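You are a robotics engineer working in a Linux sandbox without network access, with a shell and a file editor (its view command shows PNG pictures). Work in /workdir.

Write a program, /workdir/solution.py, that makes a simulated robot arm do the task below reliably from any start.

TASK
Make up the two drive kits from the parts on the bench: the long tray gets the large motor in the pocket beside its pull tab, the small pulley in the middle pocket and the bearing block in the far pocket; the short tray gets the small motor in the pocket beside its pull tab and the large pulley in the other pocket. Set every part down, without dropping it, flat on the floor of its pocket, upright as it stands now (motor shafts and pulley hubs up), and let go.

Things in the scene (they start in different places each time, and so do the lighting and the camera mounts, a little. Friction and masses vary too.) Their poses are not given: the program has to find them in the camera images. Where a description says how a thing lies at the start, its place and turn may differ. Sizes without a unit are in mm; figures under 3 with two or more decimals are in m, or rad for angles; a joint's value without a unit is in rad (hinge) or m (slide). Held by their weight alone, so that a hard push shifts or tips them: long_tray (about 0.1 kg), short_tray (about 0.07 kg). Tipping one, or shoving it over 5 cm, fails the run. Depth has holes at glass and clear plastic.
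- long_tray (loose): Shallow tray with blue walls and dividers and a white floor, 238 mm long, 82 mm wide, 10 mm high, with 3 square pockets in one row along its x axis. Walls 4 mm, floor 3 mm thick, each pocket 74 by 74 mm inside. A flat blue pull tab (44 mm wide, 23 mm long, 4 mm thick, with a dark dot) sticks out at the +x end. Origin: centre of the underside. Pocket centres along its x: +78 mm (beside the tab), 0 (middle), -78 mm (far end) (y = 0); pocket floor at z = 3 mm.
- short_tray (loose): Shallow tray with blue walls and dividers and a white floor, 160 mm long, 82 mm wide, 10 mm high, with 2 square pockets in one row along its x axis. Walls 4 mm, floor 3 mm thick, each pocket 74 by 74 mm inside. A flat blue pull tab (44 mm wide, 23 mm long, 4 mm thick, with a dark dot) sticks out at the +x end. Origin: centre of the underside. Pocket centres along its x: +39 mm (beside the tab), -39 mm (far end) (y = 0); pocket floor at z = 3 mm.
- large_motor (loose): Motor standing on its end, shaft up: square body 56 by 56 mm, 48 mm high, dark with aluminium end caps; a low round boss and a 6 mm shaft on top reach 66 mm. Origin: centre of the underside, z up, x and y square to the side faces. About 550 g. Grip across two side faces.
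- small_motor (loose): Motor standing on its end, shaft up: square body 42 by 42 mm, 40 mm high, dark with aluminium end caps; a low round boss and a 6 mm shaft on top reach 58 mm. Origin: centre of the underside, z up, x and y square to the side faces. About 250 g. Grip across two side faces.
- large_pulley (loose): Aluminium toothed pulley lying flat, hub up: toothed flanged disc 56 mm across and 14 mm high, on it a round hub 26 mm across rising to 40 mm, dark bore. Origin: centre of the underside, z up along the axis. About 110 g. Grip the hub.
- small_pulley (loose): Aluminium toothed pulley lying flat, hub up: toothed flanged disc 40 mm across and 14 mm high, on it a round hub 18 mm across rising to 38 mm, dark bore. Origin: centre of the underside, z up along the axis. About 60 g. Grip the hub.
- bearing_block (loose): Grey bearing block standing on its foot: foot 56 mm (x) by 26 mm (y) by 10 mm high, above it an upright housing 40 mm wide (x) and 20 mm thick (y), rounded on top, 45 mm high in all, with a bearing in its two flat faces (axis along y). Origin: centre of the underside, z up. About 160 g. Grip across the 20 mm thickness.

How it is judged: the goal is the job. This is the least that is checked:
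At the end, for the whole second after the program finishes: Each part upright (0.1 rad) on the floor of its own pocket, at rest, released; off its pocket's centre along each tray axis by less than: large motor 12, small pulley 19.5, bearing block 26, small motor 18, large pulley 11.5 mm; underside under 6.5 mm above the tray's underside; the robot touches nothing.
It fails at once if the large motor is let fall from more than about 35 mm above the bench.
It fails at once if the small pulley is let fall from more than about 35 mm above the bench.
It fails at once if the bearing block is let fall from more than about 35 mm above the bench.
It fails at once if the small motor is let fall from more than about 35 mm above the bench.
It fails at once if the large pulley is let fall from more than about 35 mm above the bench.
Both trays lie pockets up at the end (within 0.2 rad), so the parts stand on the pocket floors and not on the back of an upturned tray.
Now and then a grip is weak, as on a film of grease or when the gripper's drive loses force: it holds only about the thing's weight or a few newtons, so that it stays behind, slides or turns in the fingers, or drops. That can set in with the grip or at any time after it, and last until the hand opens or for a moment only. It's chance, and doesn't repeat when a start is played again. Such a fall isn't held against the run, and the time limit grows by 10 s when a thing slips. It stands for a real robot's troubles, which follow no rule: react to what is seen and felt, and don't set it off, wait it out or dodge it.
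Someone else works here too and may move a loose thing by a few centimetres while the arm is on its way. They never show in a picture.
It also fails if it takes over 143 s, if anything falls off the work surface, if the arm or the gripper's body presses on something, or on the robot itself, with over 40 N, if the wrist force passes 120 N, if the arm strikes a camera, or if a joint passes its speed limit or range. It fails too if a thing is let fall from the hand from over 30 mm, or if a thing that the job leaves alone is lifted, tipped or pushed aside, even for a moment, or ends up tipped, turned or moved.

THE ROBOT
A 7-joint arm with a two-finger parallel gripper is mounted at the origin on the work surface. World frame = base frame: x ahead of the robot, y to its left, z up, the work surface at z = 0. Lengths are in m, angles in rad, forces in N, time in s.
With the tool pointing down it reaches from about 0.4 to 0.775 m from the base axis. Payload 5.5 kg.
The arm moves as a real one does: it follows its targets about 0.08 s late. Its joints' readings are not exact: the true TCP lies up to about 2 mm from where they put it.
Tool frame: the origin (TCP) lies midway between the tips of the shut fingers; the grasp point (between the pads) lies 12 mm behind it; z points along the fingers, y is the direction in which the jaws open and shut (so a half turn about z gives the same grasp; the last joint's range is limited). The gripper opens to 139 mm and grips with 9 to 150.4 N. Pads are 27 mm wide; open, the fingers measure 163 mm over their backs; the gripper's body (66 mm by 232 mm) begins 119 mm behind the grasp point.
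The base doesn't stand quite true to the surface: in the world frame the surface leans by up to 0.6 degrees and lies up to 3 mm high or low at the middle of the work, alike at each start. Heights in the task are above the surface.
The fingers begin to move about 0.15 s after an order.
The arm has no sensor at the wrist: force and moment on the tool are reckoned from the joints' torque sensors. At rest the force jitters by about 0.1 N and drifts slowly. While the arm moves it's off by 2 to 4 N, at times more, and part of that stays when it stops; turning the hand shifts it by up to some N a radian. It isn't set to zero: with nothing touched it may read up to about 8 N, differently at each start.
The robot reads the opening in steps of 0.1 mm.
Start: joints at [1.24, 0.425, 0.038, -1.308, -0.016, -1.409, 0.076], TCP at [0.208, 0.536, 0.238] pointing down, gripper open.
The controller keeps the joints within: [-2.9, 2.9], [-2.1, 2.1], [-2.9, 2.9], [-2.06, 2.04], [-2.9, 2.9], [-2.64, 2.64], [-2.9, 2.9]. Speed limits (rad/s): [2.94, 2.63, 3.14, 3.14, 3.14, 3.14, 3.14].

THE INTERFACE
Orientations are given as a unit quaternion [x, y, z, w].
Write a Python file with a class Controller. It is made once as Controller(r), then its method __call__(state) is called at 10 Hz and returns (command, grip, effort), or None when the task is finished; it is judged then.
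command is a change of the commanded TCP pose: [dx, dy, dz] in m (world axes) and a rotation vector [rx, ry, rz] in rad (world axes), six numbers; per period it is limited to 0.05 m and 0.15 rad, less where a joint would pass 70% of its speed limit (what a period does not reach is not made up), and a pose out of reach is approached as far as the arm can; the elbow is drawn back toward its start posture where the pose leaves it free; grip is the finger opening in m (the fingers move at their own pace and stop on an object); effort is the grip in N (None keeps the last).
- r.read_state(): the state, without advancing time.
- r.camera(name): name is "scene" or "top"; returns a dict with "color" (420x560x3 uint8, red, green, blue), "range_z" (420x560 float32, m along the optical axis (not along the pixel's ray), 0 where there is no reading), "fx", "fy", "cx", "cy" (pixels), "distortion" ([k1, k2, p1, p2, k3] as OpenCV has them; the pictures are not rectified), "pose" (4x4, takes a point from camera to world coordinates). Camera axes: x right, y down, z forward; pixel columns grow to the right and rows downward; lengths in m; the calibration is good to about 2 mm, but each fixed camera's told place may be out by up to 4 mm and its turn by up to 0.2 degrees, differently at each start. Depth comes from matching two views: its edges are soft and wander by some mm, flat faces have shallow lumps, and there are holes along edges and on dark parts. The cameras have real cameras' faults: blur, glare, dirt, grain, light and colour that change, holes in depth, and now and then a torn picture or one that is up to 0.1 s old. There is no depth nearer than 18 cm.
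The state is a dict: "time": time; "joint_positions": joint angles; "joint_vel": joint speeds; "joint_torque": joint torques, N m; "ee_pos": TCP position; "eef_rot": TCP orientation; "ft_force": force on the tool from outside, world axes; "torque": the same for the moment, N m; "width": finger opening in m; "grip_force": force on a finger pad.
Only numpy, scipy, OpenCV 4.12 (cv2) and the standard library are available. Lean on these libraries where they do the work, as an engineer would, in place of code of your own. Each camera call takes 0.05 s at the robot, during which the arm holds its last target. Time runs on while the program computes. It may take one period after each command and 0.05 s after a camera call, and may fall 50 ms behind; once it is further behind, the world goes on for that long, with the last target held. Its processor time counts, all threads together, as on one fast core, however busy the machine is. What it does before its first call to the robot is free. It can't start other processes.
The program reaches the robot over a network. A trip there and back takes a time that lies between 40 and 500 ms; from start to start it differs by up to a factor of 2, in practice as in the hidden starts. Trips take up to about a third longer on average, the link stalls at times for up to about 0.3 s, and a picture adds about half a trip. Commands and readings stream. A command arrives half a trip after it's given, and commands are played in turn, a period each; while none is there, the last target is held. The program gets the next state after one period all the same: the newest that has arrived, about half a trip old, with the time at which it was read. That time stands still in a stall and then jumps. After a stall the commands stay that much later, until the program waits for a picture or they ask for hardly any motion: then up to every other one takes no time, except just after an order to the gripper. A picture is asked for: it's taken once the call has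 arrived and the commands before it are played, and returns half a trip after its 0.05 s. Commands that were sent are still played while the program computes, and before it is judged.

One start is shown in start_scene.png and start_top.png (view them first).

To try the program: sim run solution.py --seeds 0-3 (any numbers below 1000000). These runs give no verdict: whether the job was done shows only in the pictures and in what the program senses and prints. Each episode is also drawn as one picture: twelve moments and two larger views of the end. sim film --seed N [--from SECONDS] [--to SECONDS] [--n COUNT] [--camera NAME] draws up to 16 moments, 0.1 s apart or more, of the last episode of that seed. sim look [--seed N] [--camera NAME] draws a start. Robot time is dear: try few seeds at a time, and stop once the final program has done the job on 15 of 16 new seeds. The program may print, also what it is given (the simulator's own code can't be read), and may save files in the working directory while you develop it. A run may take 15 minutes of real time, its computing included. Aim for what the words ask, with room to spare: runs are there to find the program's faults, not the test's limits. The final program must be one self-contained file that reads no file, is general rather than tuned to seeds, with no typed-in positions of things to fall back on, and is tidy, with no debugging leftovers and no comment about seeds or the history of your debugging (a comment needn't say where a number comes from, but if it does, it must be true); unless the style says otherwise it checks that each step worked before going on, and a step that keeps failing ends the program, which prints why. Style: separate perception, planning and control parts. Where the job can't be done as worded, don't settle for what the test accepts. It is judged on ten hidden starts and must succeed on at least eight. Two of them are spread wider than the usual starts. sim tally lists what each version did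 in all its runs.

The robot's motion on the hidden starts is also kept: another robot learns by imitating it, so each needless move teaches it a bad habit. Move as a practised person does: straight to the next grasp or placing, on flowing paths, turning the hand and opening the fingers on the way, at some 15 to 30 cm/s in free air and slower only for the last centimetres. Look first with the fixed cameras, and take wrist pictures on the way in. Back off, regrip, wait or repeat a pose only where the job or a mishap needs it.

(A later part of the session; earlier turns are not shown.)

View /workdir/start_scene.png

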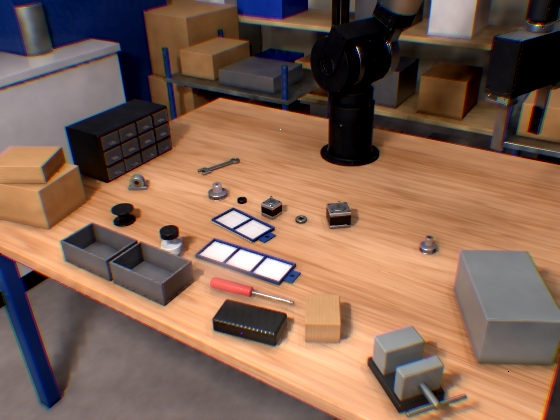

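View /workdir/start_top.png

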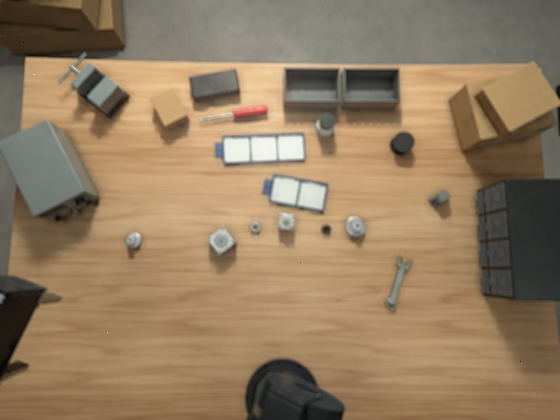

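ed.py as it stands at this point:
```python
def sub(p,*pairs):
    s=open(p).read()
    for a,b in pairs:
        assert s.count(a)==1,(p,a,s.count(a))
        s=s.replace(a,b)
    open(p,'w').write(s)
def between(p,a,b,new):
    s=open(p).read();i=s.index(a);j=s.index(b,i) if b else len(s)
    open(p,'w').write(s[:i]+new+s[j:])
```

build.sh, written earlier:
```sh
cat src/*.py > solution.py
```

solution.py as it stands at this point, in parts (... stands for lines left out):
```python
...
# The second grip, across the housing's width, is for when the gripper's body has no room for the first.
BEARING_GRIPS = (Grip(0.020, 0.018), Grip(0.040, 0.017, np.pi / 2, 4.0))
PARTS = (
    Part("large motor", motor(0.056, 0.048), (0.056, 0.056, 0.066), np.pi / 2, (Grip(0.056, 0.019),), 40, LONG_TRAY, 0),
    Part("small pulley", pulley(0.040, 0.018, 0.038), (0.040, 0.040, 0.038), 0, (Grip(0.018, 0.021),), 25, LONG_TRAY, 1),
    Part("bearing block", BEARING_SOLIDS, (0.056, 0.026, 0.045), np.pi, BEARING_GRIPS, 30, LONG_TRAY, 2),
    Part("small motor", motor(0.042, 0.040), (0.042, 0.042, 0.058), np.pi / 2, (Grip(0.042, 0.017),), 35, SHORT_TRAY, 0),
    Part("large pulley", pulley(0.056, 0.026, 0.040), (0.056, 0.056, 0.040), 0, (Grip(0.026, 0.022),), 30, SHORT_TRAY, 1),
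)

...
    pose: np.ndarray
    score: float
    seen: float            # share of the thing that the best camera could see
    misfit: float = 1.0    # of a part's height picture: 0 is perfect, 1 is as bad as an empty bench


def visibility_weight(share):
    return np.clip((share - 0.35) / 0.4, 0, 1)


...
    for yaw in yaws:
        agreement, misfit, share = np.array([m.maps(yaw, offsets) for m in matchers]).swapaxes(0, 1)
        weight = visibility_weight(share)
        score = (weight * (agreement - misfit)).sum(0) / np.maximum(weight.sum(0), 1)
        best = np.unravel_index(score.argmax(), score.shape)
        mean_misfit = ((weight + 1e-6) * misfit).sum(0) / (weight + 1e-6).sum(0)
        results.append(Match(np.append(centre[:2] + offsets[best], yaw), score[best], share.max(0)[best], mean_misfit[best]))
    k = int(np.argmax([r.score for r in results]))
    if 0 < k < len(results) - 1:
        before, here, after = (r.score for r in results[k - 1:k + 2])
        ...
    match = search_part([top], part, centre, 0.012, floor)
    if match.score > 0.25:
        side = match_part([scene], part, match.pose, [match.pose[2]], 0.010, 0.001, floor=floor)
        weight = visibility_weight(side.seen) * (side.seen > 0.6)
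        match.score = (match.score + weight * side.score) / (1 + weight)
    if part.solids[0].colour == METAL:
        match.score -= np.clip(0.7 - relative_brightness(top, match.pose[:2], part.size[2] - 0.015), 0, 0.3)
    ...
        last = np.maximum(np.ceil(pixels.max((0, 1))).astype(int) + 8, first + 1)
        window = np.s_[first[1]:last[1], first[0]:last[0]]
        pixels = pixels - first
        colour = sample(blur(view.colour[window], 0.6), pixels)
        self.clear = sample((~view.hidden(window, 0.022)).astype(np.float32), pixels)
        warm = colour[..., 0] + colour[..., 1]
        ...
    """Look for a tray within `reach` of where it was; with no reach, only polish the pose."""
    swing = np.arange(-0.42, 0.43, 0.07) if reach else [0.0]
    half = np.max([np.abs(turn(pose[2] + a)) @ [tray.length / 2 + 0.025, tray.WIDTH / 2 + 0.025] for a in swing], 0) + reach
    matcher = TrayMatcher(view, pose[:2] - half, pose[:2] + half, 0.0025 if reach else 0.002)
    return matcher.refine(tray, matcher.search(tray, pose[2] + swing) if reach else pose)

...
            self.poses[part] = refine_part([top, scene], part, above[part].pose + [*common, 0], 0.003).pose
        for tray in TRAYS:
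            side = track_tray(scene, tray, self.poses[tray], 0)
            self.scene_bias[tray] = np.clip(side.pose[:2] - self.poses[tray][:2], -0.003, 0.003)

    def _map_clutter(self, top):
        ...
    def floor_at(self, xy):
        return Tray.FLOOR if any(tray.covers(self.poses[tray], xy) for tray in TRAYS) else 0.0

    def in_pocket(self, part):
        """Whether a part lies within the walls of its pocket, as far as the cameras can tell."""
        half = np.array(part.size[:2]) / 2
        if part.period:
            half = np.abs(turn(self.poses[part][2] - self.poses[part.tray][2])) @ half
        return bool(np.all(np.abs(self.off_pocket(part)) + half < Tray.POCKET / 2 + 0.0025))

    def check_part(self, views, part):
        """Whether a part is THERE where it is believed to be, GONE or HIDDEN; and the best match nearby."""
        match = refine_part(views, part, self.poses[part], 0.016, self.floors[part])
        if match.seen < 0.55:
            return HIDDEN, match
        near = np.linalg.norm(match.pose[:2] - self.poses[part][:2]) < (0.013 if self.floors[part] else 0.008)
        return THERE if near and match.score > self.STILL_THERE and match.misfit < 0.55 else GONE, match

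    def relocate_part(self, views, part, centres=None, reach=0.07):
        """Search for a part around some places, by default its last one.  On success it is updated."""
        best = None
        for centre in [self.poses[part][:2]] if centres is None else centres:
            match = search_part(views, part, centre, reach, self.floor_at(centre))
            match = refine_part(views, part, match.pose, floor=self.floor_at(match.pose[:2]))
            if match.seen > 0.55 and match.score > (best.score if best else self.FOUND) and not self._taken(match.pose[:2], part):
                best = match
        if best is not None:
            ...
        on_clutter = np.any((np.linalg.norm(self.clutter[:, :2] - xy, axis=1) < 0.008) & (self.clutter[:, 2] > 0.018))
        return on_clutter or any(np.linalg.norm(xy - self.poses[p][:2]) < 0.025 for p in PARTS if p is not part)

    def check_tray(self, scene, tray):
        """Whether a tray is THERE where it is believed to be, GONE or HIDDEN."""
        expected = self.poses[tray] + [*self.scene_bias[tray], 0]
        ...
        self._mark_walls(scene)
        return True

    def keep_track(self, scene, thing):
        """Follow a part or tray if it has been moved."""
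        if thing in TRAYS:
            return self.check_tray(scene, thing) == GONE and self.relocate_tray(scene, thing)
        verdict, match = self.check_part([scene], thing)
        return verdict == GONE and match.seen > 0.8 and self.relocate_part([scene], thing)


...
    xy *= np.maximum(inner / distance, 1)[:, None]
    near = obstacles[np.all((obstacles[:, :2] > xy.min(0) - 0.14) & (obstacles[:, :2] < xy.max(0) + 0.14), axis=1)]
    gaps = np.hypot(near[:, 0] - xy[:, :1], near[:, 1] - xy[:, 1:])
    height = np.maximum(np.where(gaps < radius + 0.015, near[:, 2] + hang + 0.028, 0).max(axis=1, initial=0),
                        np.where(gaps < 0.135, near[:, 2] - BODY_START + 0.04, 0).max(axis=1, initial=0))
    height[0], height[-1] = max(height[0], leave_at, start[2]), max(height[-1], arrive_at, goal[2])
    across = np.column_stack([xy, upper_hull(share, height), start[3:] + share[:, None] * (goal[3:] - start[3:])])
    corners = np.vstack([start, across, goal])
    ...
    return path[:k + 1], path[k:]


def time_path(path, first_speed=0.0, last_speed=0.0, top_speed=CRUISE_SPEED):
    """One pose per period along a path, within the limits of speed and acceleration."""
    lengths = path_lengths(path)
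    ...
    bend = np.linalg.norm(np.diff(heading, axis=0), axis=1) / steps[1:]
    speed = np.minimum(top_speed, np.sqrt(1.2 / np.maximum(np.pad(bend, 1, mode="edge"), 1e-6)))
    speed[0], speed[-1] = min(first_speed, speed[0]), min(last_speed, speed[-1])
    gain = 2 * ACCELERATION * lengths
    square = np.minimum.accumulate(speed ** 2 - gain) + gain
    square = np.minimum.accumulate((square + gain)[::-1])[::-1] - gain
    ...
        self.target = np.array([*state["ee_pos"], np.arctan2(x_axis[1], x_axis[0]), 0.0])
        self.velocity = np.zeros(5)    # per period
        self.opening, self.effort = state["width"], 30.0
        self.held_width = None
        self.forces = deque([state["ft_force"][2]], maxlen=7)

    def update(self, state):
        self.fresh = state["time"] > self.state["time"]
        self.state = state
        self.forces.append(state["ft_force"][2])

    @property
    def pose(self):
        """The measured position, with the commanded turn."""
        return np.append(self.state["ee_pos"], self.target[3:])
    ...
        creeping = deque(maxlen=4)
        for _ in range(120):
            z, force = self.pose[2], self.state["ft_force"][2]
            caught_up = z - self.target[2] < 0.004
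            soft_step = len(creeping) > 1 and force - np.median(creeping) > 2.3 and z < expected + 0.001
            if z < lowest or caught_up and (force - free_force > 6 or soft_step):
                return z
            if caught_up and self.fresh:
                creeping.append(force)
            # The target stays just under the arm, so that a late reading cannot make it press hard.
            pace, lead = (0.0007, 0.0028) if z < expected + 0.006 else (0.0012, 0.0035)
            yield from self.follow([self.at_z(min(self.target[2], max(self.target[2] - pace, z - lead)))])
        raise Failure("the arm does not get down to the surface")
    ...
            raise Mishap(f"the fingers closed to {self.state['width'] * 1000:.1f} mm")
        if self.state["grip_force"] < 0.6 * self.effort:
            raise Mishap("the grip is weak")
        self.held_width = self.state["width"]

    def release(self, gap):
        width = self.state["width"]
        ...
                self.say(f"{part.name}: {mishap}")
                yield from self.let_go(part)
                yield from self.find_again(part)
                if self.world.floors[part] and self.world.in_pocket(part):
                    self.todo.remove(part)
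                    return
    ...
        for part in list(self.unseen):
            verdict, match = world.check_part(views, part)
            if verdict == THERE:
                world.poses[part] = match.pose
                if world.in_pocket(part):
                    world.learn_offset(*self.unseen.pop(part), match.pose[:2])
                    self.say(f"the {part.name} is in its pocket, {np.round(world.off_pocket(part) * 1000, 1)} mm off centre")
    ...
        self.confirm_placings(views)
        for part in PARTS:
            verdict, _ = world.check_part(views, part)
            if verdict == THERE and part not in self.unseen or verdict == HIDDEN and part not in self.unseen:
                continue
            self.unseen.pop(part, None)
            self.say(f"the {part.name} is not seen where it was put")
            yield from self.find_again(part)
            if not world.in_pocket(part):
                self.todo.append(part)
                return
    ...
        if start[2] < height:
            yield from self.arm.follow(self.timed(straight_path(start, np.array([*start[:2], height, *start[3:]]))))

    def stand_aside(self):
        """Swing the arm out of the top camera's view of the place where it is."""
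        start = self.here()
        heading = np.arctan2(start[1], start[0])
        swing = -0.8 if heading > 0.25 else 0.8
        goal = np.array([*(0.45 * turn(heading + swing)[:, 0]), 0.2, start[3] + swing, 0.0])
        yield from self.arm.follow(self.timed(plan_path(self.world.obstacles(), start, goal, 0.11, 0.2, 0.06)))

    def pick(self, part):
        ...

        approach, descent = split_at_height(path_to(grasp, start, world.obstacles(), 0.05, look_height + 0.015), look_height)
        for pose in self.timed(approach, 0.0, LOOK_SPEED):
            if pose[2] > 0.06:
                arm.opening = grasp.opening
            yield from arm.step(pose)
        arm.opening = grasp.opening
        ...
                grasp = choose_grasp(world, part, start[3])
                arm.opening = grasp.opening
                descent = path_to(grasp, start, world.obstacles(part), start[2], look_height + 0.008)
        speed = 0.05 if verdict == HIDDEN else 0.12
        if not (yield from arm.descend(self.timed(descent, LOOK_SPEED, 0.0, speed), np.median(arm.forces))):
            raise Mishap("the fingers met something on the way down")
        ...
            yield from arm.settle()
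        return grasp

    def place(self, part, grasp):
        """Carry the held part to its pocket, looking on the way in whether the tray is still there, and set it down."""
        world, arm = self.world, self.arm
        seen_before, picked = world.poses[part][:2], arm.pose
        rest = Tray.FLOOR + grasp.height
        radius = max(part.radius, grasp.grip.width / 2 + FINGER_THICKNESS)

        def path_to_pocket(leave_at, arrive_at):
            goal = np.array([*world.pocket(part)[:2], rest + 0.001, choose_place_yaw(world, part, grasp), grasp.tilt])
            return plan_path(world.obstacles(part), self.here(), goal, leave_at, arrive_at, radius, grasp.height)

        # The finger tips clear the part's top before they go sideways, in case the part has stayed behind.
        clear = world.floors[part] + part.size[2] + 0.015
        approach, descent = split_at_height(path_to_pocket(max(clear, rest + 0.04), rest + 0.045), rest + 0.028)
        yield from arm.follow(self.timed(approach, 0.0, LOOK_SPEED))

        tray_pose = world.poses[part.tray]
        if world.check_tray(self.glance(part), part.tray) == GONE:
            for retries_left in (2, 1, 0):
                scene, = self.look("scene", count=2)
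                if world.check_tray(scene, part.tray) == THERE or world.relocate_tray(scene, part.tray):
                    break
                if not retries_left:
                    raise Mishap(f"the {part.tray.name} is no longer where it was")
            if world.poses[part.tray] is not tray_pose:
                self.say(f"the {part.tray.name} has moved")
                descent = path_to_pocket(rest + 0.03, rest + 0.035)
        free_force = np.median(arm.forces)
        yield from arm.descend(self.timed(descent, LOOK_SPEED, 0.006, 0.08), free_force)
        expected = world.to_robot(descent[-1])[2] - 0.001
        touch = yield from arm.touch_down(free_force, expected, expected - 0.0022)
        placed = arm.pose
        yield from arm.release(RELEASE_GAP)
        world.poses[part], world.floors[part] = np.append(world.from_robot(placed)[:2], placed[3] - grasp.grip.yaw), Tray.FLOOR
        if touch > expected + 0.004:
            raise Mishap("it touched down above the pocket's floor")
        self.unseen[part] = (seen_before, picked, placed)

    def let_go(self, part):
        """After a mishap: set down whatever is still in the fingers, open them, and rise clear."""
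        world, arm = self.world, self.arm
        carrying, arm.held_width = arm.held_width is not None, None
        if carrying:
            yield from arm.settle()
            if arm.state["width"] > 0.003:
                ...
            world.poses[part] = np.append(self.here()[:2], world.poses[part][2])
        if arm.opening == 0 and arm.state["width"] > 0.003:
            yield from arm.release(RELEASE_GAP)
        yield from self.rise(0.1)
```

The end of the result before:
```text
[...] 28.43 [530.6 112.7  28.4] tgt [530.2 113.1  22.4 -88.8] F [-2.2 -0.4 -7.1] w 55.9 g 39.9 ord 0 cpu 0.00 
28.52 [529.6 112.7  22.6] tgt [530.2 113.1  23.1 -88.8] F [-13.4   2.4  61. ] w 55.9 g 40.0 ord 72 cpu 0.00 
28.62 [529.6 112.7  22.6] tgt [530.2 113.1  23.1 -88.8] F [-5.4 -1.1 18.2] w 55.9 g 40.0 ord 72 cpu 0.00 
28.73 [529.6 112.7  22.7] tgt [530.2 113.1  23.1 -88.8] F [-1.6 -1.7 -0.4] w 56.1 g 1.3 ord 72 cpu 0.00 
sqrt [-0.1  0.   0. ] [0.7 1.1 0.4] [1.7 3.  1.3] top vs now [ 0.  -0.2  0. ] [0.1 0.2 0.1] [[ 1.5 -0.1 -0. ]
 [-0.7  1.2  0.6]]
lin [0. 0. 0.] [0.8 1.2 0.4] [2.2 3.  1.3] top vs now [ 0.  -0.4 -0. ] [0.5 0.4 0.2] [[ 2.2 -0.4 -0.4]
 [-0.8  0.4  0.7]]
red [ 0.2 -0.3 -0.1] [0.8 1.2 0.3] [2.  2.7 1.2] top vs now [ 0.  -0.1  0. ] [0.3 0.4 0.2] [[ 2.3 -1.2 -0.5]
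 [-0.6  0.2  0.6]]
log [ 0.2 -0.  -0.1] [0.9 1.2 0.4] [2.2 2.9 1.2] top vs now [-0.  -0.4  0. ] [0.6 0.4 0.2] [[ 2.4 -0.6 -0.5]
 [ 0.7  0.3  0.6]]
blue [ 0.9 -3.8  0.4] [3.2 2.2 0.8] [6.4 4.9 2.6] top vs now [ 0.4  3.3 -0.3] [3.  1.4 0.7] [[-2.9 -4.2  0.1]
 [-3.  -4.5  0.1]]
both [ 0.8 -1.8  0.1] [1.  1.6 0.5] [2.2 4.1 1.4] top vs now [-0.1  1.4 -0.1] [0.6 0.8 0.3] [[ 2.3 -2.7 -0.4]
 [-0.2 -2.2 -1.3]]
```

```bash
cd /workdir; python3 - <<'E'
from ed import *
sub('src/a_head.py',("0.019),), 40,","0.019),), 30,"),("0.021),), 25,","0.021),), 20,"),("BEARING_GRIPS, 30,","BEARING_GRIPS, 25,"),("0.017),), 35,","0.017),), 25,"),("0.022),), 30,","0.022),), 22,"))
sub('src/b_perc.py',
("colour = sample(blur(view.colour[window], 0.6), pixels)","colour = np.maximum(sample(blur(view.colour[window], 0.6), pixels, cv2.INTER_CUBIC), 0)"),
("0.0025 if reach else 0.002)","0.0025 if reach else 0.0016)"),
("np.clip((share - 0.35) / 0.4, 0, 1)","np.clip((share - 0.25) / 0.35, 0, 1)"),
('''is as bad as an empty bench
''','''is as bad as an empty bench
    seen_at_centre: float = 0.0    # as `seen`, were the part at the centre of the search
'''),
("score = (weight * (agreement - misfit)).sum(0) / np.maximum(weight.sum(0), 1)","score = (weight * (agreement - misfit + 0.2)).sum(0) / np.maximum(weight.sum(0), 1) - 0.2"),
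('''        results.append(Match(np.append(centre[:2] + offsets[best], yaw), score[best], share.max(0)[best], mean_misfit[best]))
''','''        seen, middle = share.max(0), len(offsets) // 2
        results.append(Match(np.append(centre[:2] + offsets[best], yaw), score[best], seen[best], mean_misfit[best], seen[middle, middle]))
'''),
("        weight = visibility_weight(side.seen) * (side.seen > 0.6)\n","        weight = float(side.seen_at_centre > 0.7)\n"))
sub('src/c_world.py',
("-0.003, 0.003)","-0.005, 0.005)"),
('''        if match.seen < 0.55:
            return HIDDEN, match
        near = np.linalg.norm(match.pose[:2] - self.poses[part][:2]) < (0.013 if self.floors[part] else 0.008)
        return THERE if near and match.score > self.STILL_THERE and match.misfit < 0.55 else GONE, match
''','''        near = np.linalg.norm(match.pose[:2] - self.poses[part][:2]) < (0.013 if self.floors[part] else 0.008)
        if near and match.seen > 0.45 and match.score > self.STILL_THERE and match.misfit < 0.55:
            return THERE, match
        return HIDDEN if match.seen_at_centre < 0.6 and match.score < self.FOUND else GONE, match
'''),
('''    def in_pocket(self, part):
        """Whether a part lies within the walls of its pocket, as far as the cameras can tell."""
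''','''    def in_pocket(self, part, slack):
        """Whether a part lies within the walls of its pocket, give or take `slack`."""
'''),("Tray.POCKET / 2 + 0.0025","Tray.POCKET / 2 + slack"),
("match.seen > 0.55 and match.score > (best","match.seen > 0.5 and match.misfit < 0.45 and match.score > (best"))
between('src/c_world.py','    def check_tray','    def keep_track','''    def _tray_bias(self, view, tray):
        return np.append(self.scene_bias[tray] * (view.camera is self.cameras["scene"]), 0)

    def check_tray(self, view, tray):
        """Whether a tray is THERE where it is believed to be, GONE or HIDDEN."""
        expected = self.poses[tray] + self._tray_bias(view, tray)
        match = track_tray(view, tray, expected, 0)
        if match.seen < 0.2:
            return HIDDEN
        shift = max(np.linalg.norm(tray.pocket_centre(match.pose, k) - tray.pocket_centre(expected, k)) for k in range(tray.pockets))
        return THERE if shift < 0.004 and match.score > self.GOOD_TRAY else GONE

    def relocate_tray(self, view, tray, reach=0.06):
        """Search for a tray around its last place.  On success it is updated, and the parts in it with it."""
        old = self.poses[tray]
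        match = track_tray(view, tray, track_tray(view, tray, old, reach).pose, 0)
        if match.score < self.GOOD_TRAY or match.seen < 0.2:
            return False
        new = self.poses[tray] = match.pose - self._tray_bias(view, tray)
        for part in PARTS:
            pose = self.poses[part]
            if self.floors[part] and tray.covers(old, pose[:2]):
                self.poses[part] = np.append(new[:2] + turn(new[2] - old[2]) @ (pose[:2] - old[:2]), pose[2] + new[2] - old[2])
        self._mark_walls(view)
        return True

''')
sub('src/c_world.py',("match.seen > 0.8 and self.relocate_part","match.seen_at_centre > 0.7 and self.relocate_part"))
sub('src/d_plan.py',
('''    height = np.maximum(np.where(gaps < radius + 0.015, near[:, 2] + hang + 0.028, 0).max(axis=1, initial=0),
                        np.where(gaps < 0.135, near[:, 2] - BODY_START + 0.04, 0).max(axis=1, initial=0))
''','''    # Well over what is on the line, just over what might be moved onto it, and the gripper's body over all.
    rules = ((radius + 0.012, hang + 0.026), (radius + 0.035, hang + 0.006), (0.135, 0.04 - BODY_START))
    height = np.max([np.where(gaps < within, near[:, 2] + over, 0).max(axis=1, initial=0) for within, over in rules], axis=0)
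'''),
("top_speed=CRUISE_SPEED):","top_speed=CRUISE_SPEED, acceleration=ACCELERATION):"),("gain = 2 * ACCELERATION","gain = 2 * acceleration"))
sub('src/e_ctrl.py',
('''        self.held_width = None
        self.forces =''','''        self.held_width = None
        self.grip_faltered = False
        self.forces ='''),
('''        self.forces.append(state["ft_force"][2])
''','''        self.forces.append(state["ft_force"][2])
        if self.held_width is not None and state["grip_force"] < 0.8 * self.effort:
            self.grip_faltered = True
'''),
('''        self.held_width = self.state["width"]
''','''        self.held_width, self.grip_faltered = self.state["width"], False
'''),
("(0.0007, 0.0028) if z < expected + 0.006 else (0.0012, 0.0035)","(0.0007, 0.0028) if z < expected + 0.003 else (0.0012, 0.0038)"),
("z - self.target[2] < 0.004\n","z - self.target[2] < 0.0052\n"),
("self.world.in_pocket(part):","self.world.in_pocket(part, -0.001):"),
('''                world.poses[part] = match.pose
                if world.in_pocket(part):''','''                world.poses[part][:2] = match.pose[:2]
                if world.in_pocket(part, 0.0025):'''),
("if not world.in_pocket(part):","if not world.in_pocket(part, 0.001):"),
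("if verdict == THERE and part not in self.unseen or verdict == HIDDEN and part not in self.unseen:","if verdict != GONE and part not in self.unseen:"),
('''            if pose[2] > 0.06:
                arm.opening''','''            if pose[2] > 0.09 or np.linalg.norm(pose[:2] - world.offset - start[:2]) > 0.005:
                arm.opening'''),
("speed = 0.05 if verdict == HIDDEN else 0.12","speed = 0.03 if verdict == HIDDEN else 0.12"),
('''    def stand_aside(self):
        """Swing the arm out of the top camera's view of the place where it is."""''','''    def stand_aside(self, hang=0.0):
        """Swing the arm out of the top camera's view of the place where it is."""'''),
("goal, 0.11, 0.2, 0.06)","goal, 0.11, 0.2, 0.06, hang)"),
("        yield from self.rise(0.1)\n","        yield from self.rise(part.size[2] + 0.035)\n"))
between('src/e_ctrl.py','    def place(self','    def let_go','''    def place(self, part, grasp):
        """Carry the held part to its pocket, looking on the way in whether the tray is still there, and set it down."""
        world, arm, tray = self.world, self.arm, part.tray
        seen_before, picked = world.poses[part][:2].copy(), arm.pose
        rest = Tray.FLOOR + grasp.height
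        radius = max(part.radius, grasp.grip.width / 2 + FINGER_THICKNESS)

        def path_to_pocket(leave_at, arrive_at):
            goal = np.array([*world.pocket(part)[:2], rest + 0.003, choose_place_yaw(world, part, grasp), grasp.tilt])
            return plan_path(world.obstacles(part), self.here(), goal, leave_at, arrive_at, radius, grasp.height)

        def carry(leave_at):
            approach, remainder = split_at_height(path_to_pocket(leave_at, rest + 0.045), rest + 0.028)
            yield from arm.follow(self.timed(approach, 0.0, LOOK_SPEED))
            return remainder

        # The finger tips clear the part's top before they go sideways, in case the part has stayed behind.
        descent = yield from carry(max(world.floors[part] + part.size[2] + 0.015, rest + 0.04))
        if world.check_tray(self.glance(part), tray) == GONE:
            scene, = self.look("scene", count=2)
            if world.check_tray(scene, tray) == GONE:
                self.say(f"the {tray.name} has moved")
                if world.relocate_tray(scene, tray):
                    descent = path_to_pocket(rest + 0.03, rest + 0.035)
                else:
                    yield from self.stand_aside(grasp.height)
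                    if not any(world.relocate_tray(view, tray, 0.1) for view in self.look("top", "scene", count=3)):
                        raise Failure(f"the {tray.name} is nowhere to be seen")
                    descent = yield from carry(0.0)

        # After a faltering grip the part may hang lower than it was taken.
        speed, free_force = 0.025 if arm.grip_faltered else 0.07, np.median(arm.forces)
        yield from arm.descend(self.timed(descent, LOOK_SPEED, 0.012, speed, 0.3), free_force)
        expected = world.to_robot(descent[-1])[2] - 0.003
        touch = yield from arm.touch_down(free_force, expected, expected - 0.0018)
        placed = arm.pose
        yield from arm.release(RELEASE_GAP)
        world.poses[part], world.floors[part] = np.append(world.from_robot(placed)[:2], placed[3] - grasp.grip.yaw), Tray.FLOOR
        if touch > expected + 0.0045:
            raise Mishap("it touched down above the pocket's floor")
        self.unseen[part] = (seen_before, picked, placed)

''')
E
cat > inj.py <<'E'

_CC=Controller
class Controller(_CC):
    done=None
    def __call__(s,st):
        out=super().__call__(st)
        if s.done is None: s.done=set();s.n=0;s.k=0;s.rng=np.random.default_rng(int(abs(st['ft_force'][0])*1e4));s.at=6
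        if out is None: return None
        h=s.arm.held_width
        s.n=s.n+1 if h else 0
        if h and s.n==s.at and round(h*500) not in s.done:
            s.done.add(round(h*500));s.k=2;s.w=h;s.at=int(s.rng.integers(6,13));print('   INJECT at',st['time'],st['ee_pos'])
        if s.k: s.k-=1;return out[0],s.w+.002,out[2]
        return out
E
cat > runi.sh <<'E'
#!/bin/bash
sh build.sh; cat solution.py dbg_tail.py ${2:-inj.py} > dbgi.py
sim run dbgi.py --seeds $1 | tee last.txt
awk '/^seed/{s=$2; sub(":","",s)} /LOG data/{print "mv",$2,"data/r" s ".pkl"}' last.txt | bash
E
chmod +x runi.sh; ./runi.sh 12-13
```

```text
seed 12: stopped at 52.54 s: the program stopped with an error, or used up its computing time (52.54 s, 1.02 s of it while the program computed)
  peaks (forces smoothed over 0.04 s; joint_speed as a share of its limit): {'wrist_N': 57.54, 'joint_speed': 0.26}
  printed:
    Traceback (most recent call last):
      File "/workdir/dbgi.py", line 1404, in __call__
        out=super().__call__(st)
      File "/workdir/dbgi.py", line 1373, in __call__
        name='data/run_%d.pkl'%int(_tm.time()*1e6);_pk.dump(s.log,open(name,'wb'));print('LOG',name);return None
                                                   ~~~~~~~~^^^^^^^^^^^^^^^^^^^^^^^
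    OSError: [Errno 27] File too large
       tray short tray 0 [ 1.3 -2.5  0.2] 0.99 seen 1.00
       INJECT at 5.4833 [0.517 0.116 0.058]
      6.2 s: bearing block: it slipped in the fingers
      9.1 s: the bearing block stands at [0.596 0.114]
       touch -0.2
       offset [ 0.338 -2.267] yaws 6 9
     16.2 s: the bearing block is in its pocket, [ 3.4 -2.2] mm off centre
       INJECT at 17.3 [0.595 0.04  0.099]
     18.0 s: small pulley: it slipped in the fingers
     18.8 s: the small pulley stands at [0.629 0.13 ]
     21.9 s: small pulley: the fingers closed to 38.6 mm
     27.9 s: the small pulley stands at [0.629 0.126]
     32.4 s: small pulley: the fingers closed to 38.6 mm
     34.8 s: the small pulley stands at [0.621 0.118]
       check small pulley there 1 [ 0. -0.  0.] 0.15 seen 0.93 mis 0.51
     36.3 s: small pulley: the fingers met something on the way down
     44.8 s: the small pulley stands at [0.629 0.12 ]
       grasp small pulley Grasp(grip=Grip(width=0.018, height=0.021, yaw=0.0, penalty=0.0), yaw=np.float64(-0.2150681251698833), tilt=0.0, gap=0.016) 0.014239989810003495
       check small pulley there 1 [-2.667 -2.     0.   ] 0.15 seen 0.91 mis 0.50
     49.2 s: small pulley: the fingers closed to 38.6 mm
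     51.9 s: the small pulley stands at [0.62  0.112]
     51.9 s: stopped: the small pulley is not in its pocket after 5 tries
seed 13: stopped at 63.86 s: the program stopped with an error, or used up its computing time (63.86 s, 1.51 s of it while the program computed)
  peaks (forces smoothed over 0.04 s; joint_speed as a share of its limit): {'wrist_N': 29.64, 'joint_speed': 0.33}; upsets: ['large_motor was moved 32 mm at 11.8 s']
  printed:
    Traceback (most recent call last):
      File "/workdir/dbgi.py", line 1404, in __call__
        out=super().__call__(st)
      File "/workdir/dbgi.py", line 1373, in __call__
        name='data/run_%d.pkl'%int(_tm.time()*1e6);_pk.dump(s.log,open(name,'wb'));print('LOG',name);return None
                                                   ~~~~~~~~^^^^^^^^^^^^^^^^^^^^^^^
    OSError: [Errno 27] File too large
       INJECT at 4.8333 [0.395 0.199 0.061]
      5.5 s: small pulley: it slipped in the fingers
      8.2 s: the small pulley stands at [0.466 0.134]
       check large motor gone 1 [ 16.    -16.     -6.112] 0.16 seen 1.00 mis 0.25
     12.7 s: the large motor has moved
       touch -0.9
       offset [ 0.26  -0.101] yaws 69 69
     16.4 s: the small pulley is in its pocket, [-0.5  0.3] mm off centre
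       INJECT at 17.1583 [ 0.566 -0.237  0.07 ]
     17.9 s: bearing block: it slipped in the fingers
     21.9 s: the bearing block stands at [ 0.618 -0.293]
       touch -0.8
       offset [-0.203 -1.428] yaws 34 11
     30.0 s: the bearing block is in its pocket, [  3.  -10.5] mm off centre
       INJECT at 30.8917 [ 0.458 -0.28   0.081]
     31.6 s: large motor: it slipped in the fingers
     35.4 s: the large motor stands at [ 0.523 -0.205]
       touch 0.1
       offset [-1.749 -2.229] yaws 71 101
     44.1 s: the large motor is in its pocket, [ 0.3 -3.7] mm off centre
       INJECT at 44.975 [0.519 0.045 0.073]
     45.7 s: small motor: it slipped in the fingers
       tray short tray 0 [ 3.7 -0.3 -0.1] 0.97 seen 1.00
     48.2 s: the small motor stands at [0.615 0.091]
       tray short tray 0 [ 3.7 -0.2  0. ] 0.96 seen 1.00
       tray short tray 0 [ 4.4 -0.1  0.2] 0.96 seen 0.79
       tray short tray 0 [ 4.6 -0.3  0.2] 0.96 seen 0.75
     51.5 s: the short tray has moved
       tray short tray 0.06 [ 4.5 -0.7  0.3] 0.97 seen 0.75
       touch -0.4
       offset [-1.358 -2.23 ] yaws 100 81
     55.8 s: the small motor is in its pocket, [0.2 1.1] mm off centre
       INJECT at 56.7083 [0.632 0.253 0.083]
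     57.4 s: large pulley: it slipped in the fingers
     57.9 s: the large pulley stands at [0.646 0.161]
       touch 3.7
       offset [-1.358 -2.23 ] yaws 81 81
     63.0 s: the large pulley is in its pocket, [11.   2.1] mm off centre
     63.0 s: both kits are made up
seed 12 drawn, picture: /workdir/pics/film_30_12.png
seed 13 drawn, picture: /workdir/pics/film_30_13.png
2 run
```

View /workdir/pics/film_30_12.png

View /workdir/pics/film_30_13.png

```bash
cd /workdir; ls -la data | grep run_; rm -f data/run_*; sim film --seed 12 --from 17.2 --to 22.5 --n 12; sim film --seed 13 --from 56.6 --to 63.5 --n 12
```

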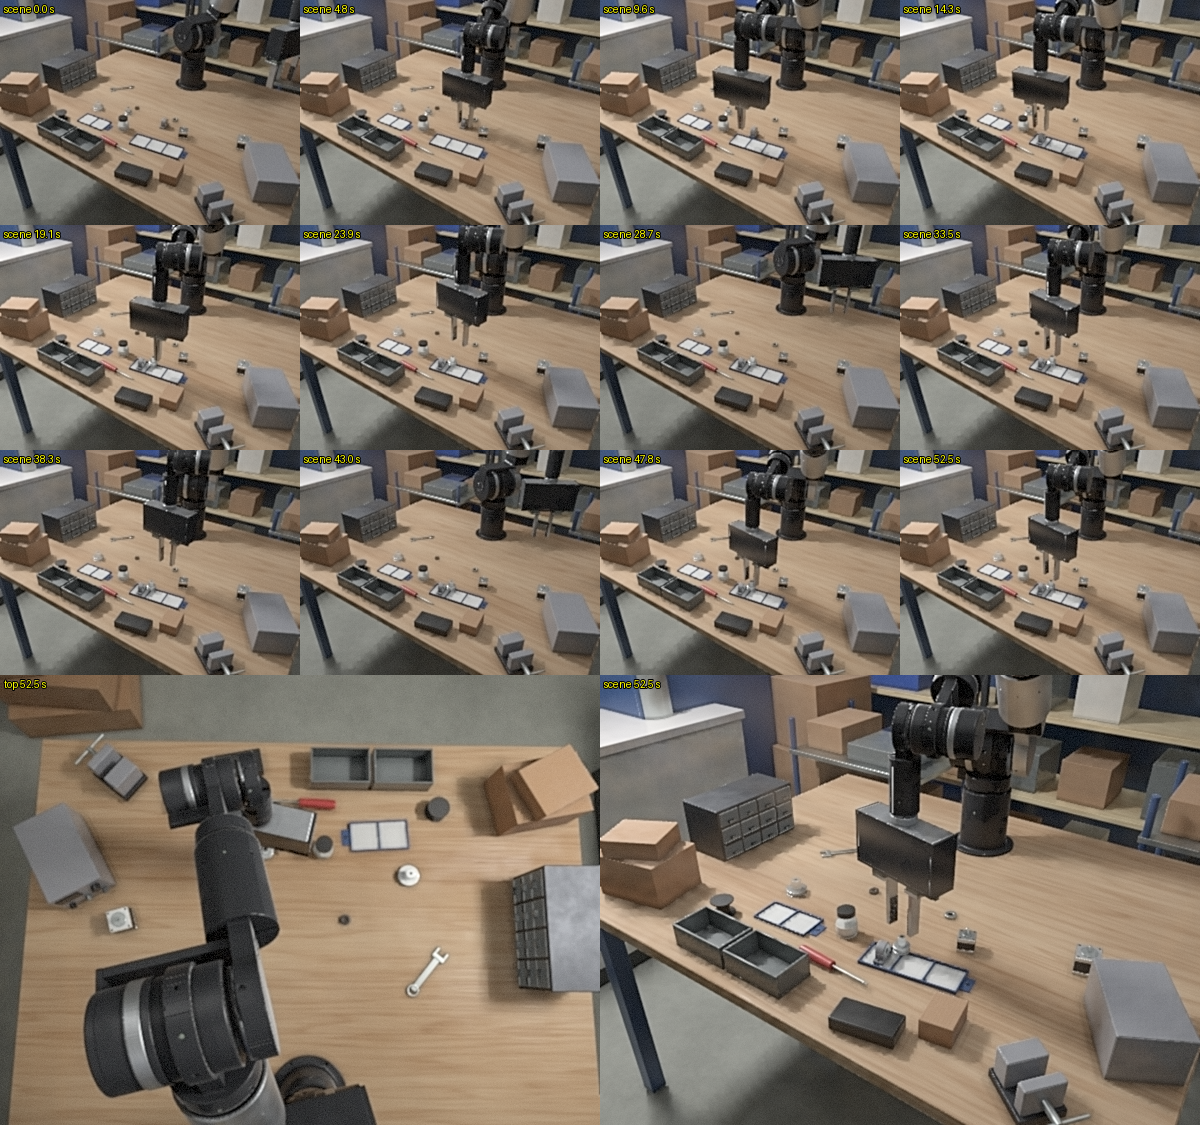

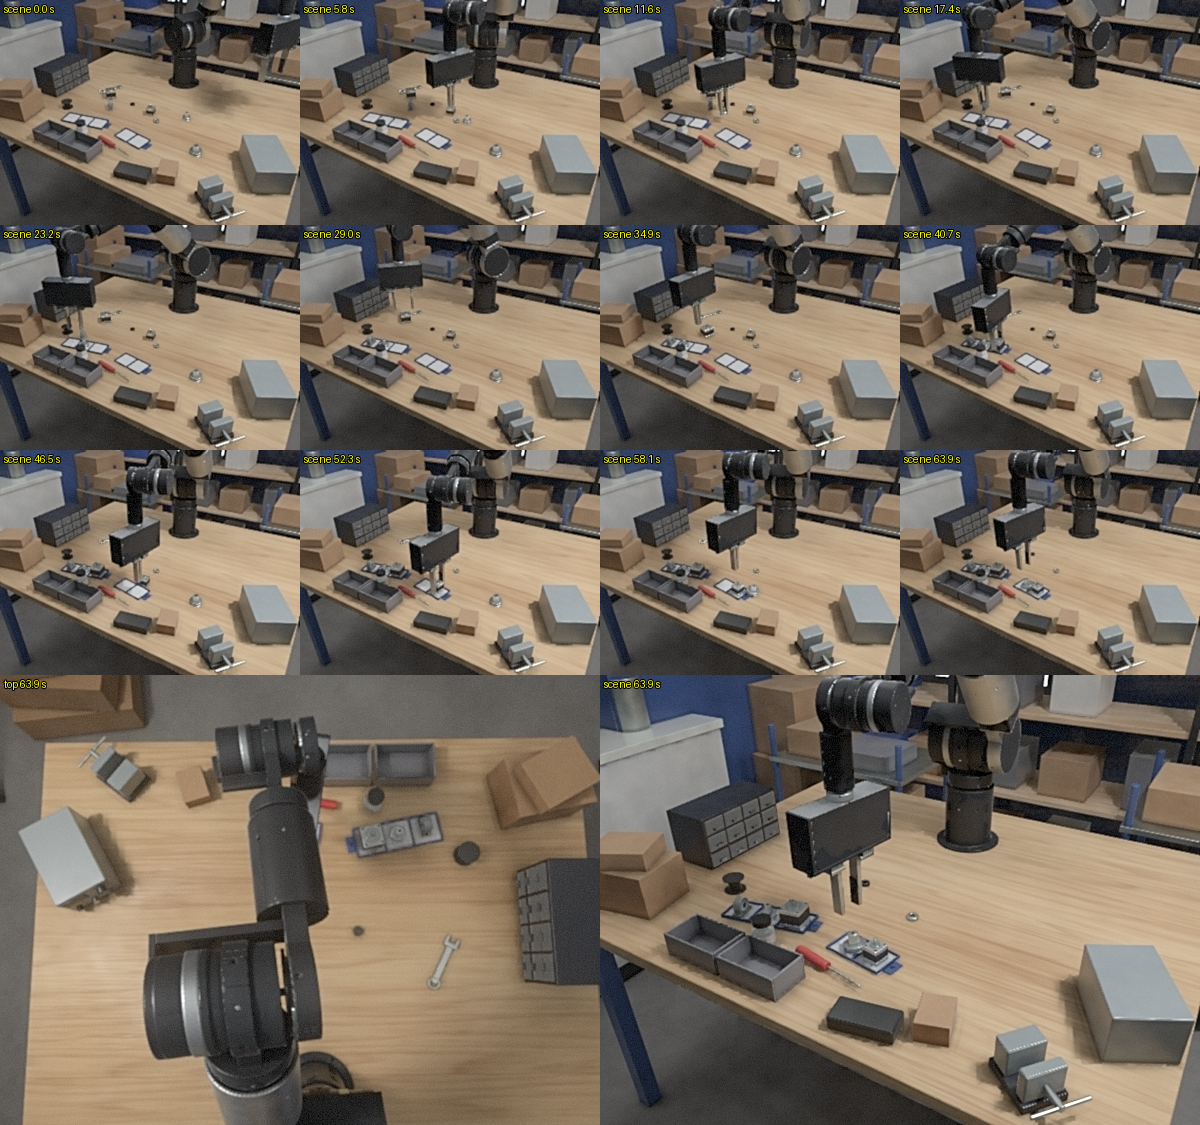

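```text
-rw-r--r-- 1 agent agent 67108864 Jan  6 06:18 run_1799216321729957.pkl
-rw-r--r-- 1 agent agent 67108864 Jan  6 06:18 run_1799216336223182.pkl
picture: /workdir/pics/part_0_12.png
picture: /workdir/pics/part_1_13.png
```

View /workdir/pics/part_0_12.png

View /workdir/pics/part_1_13.png

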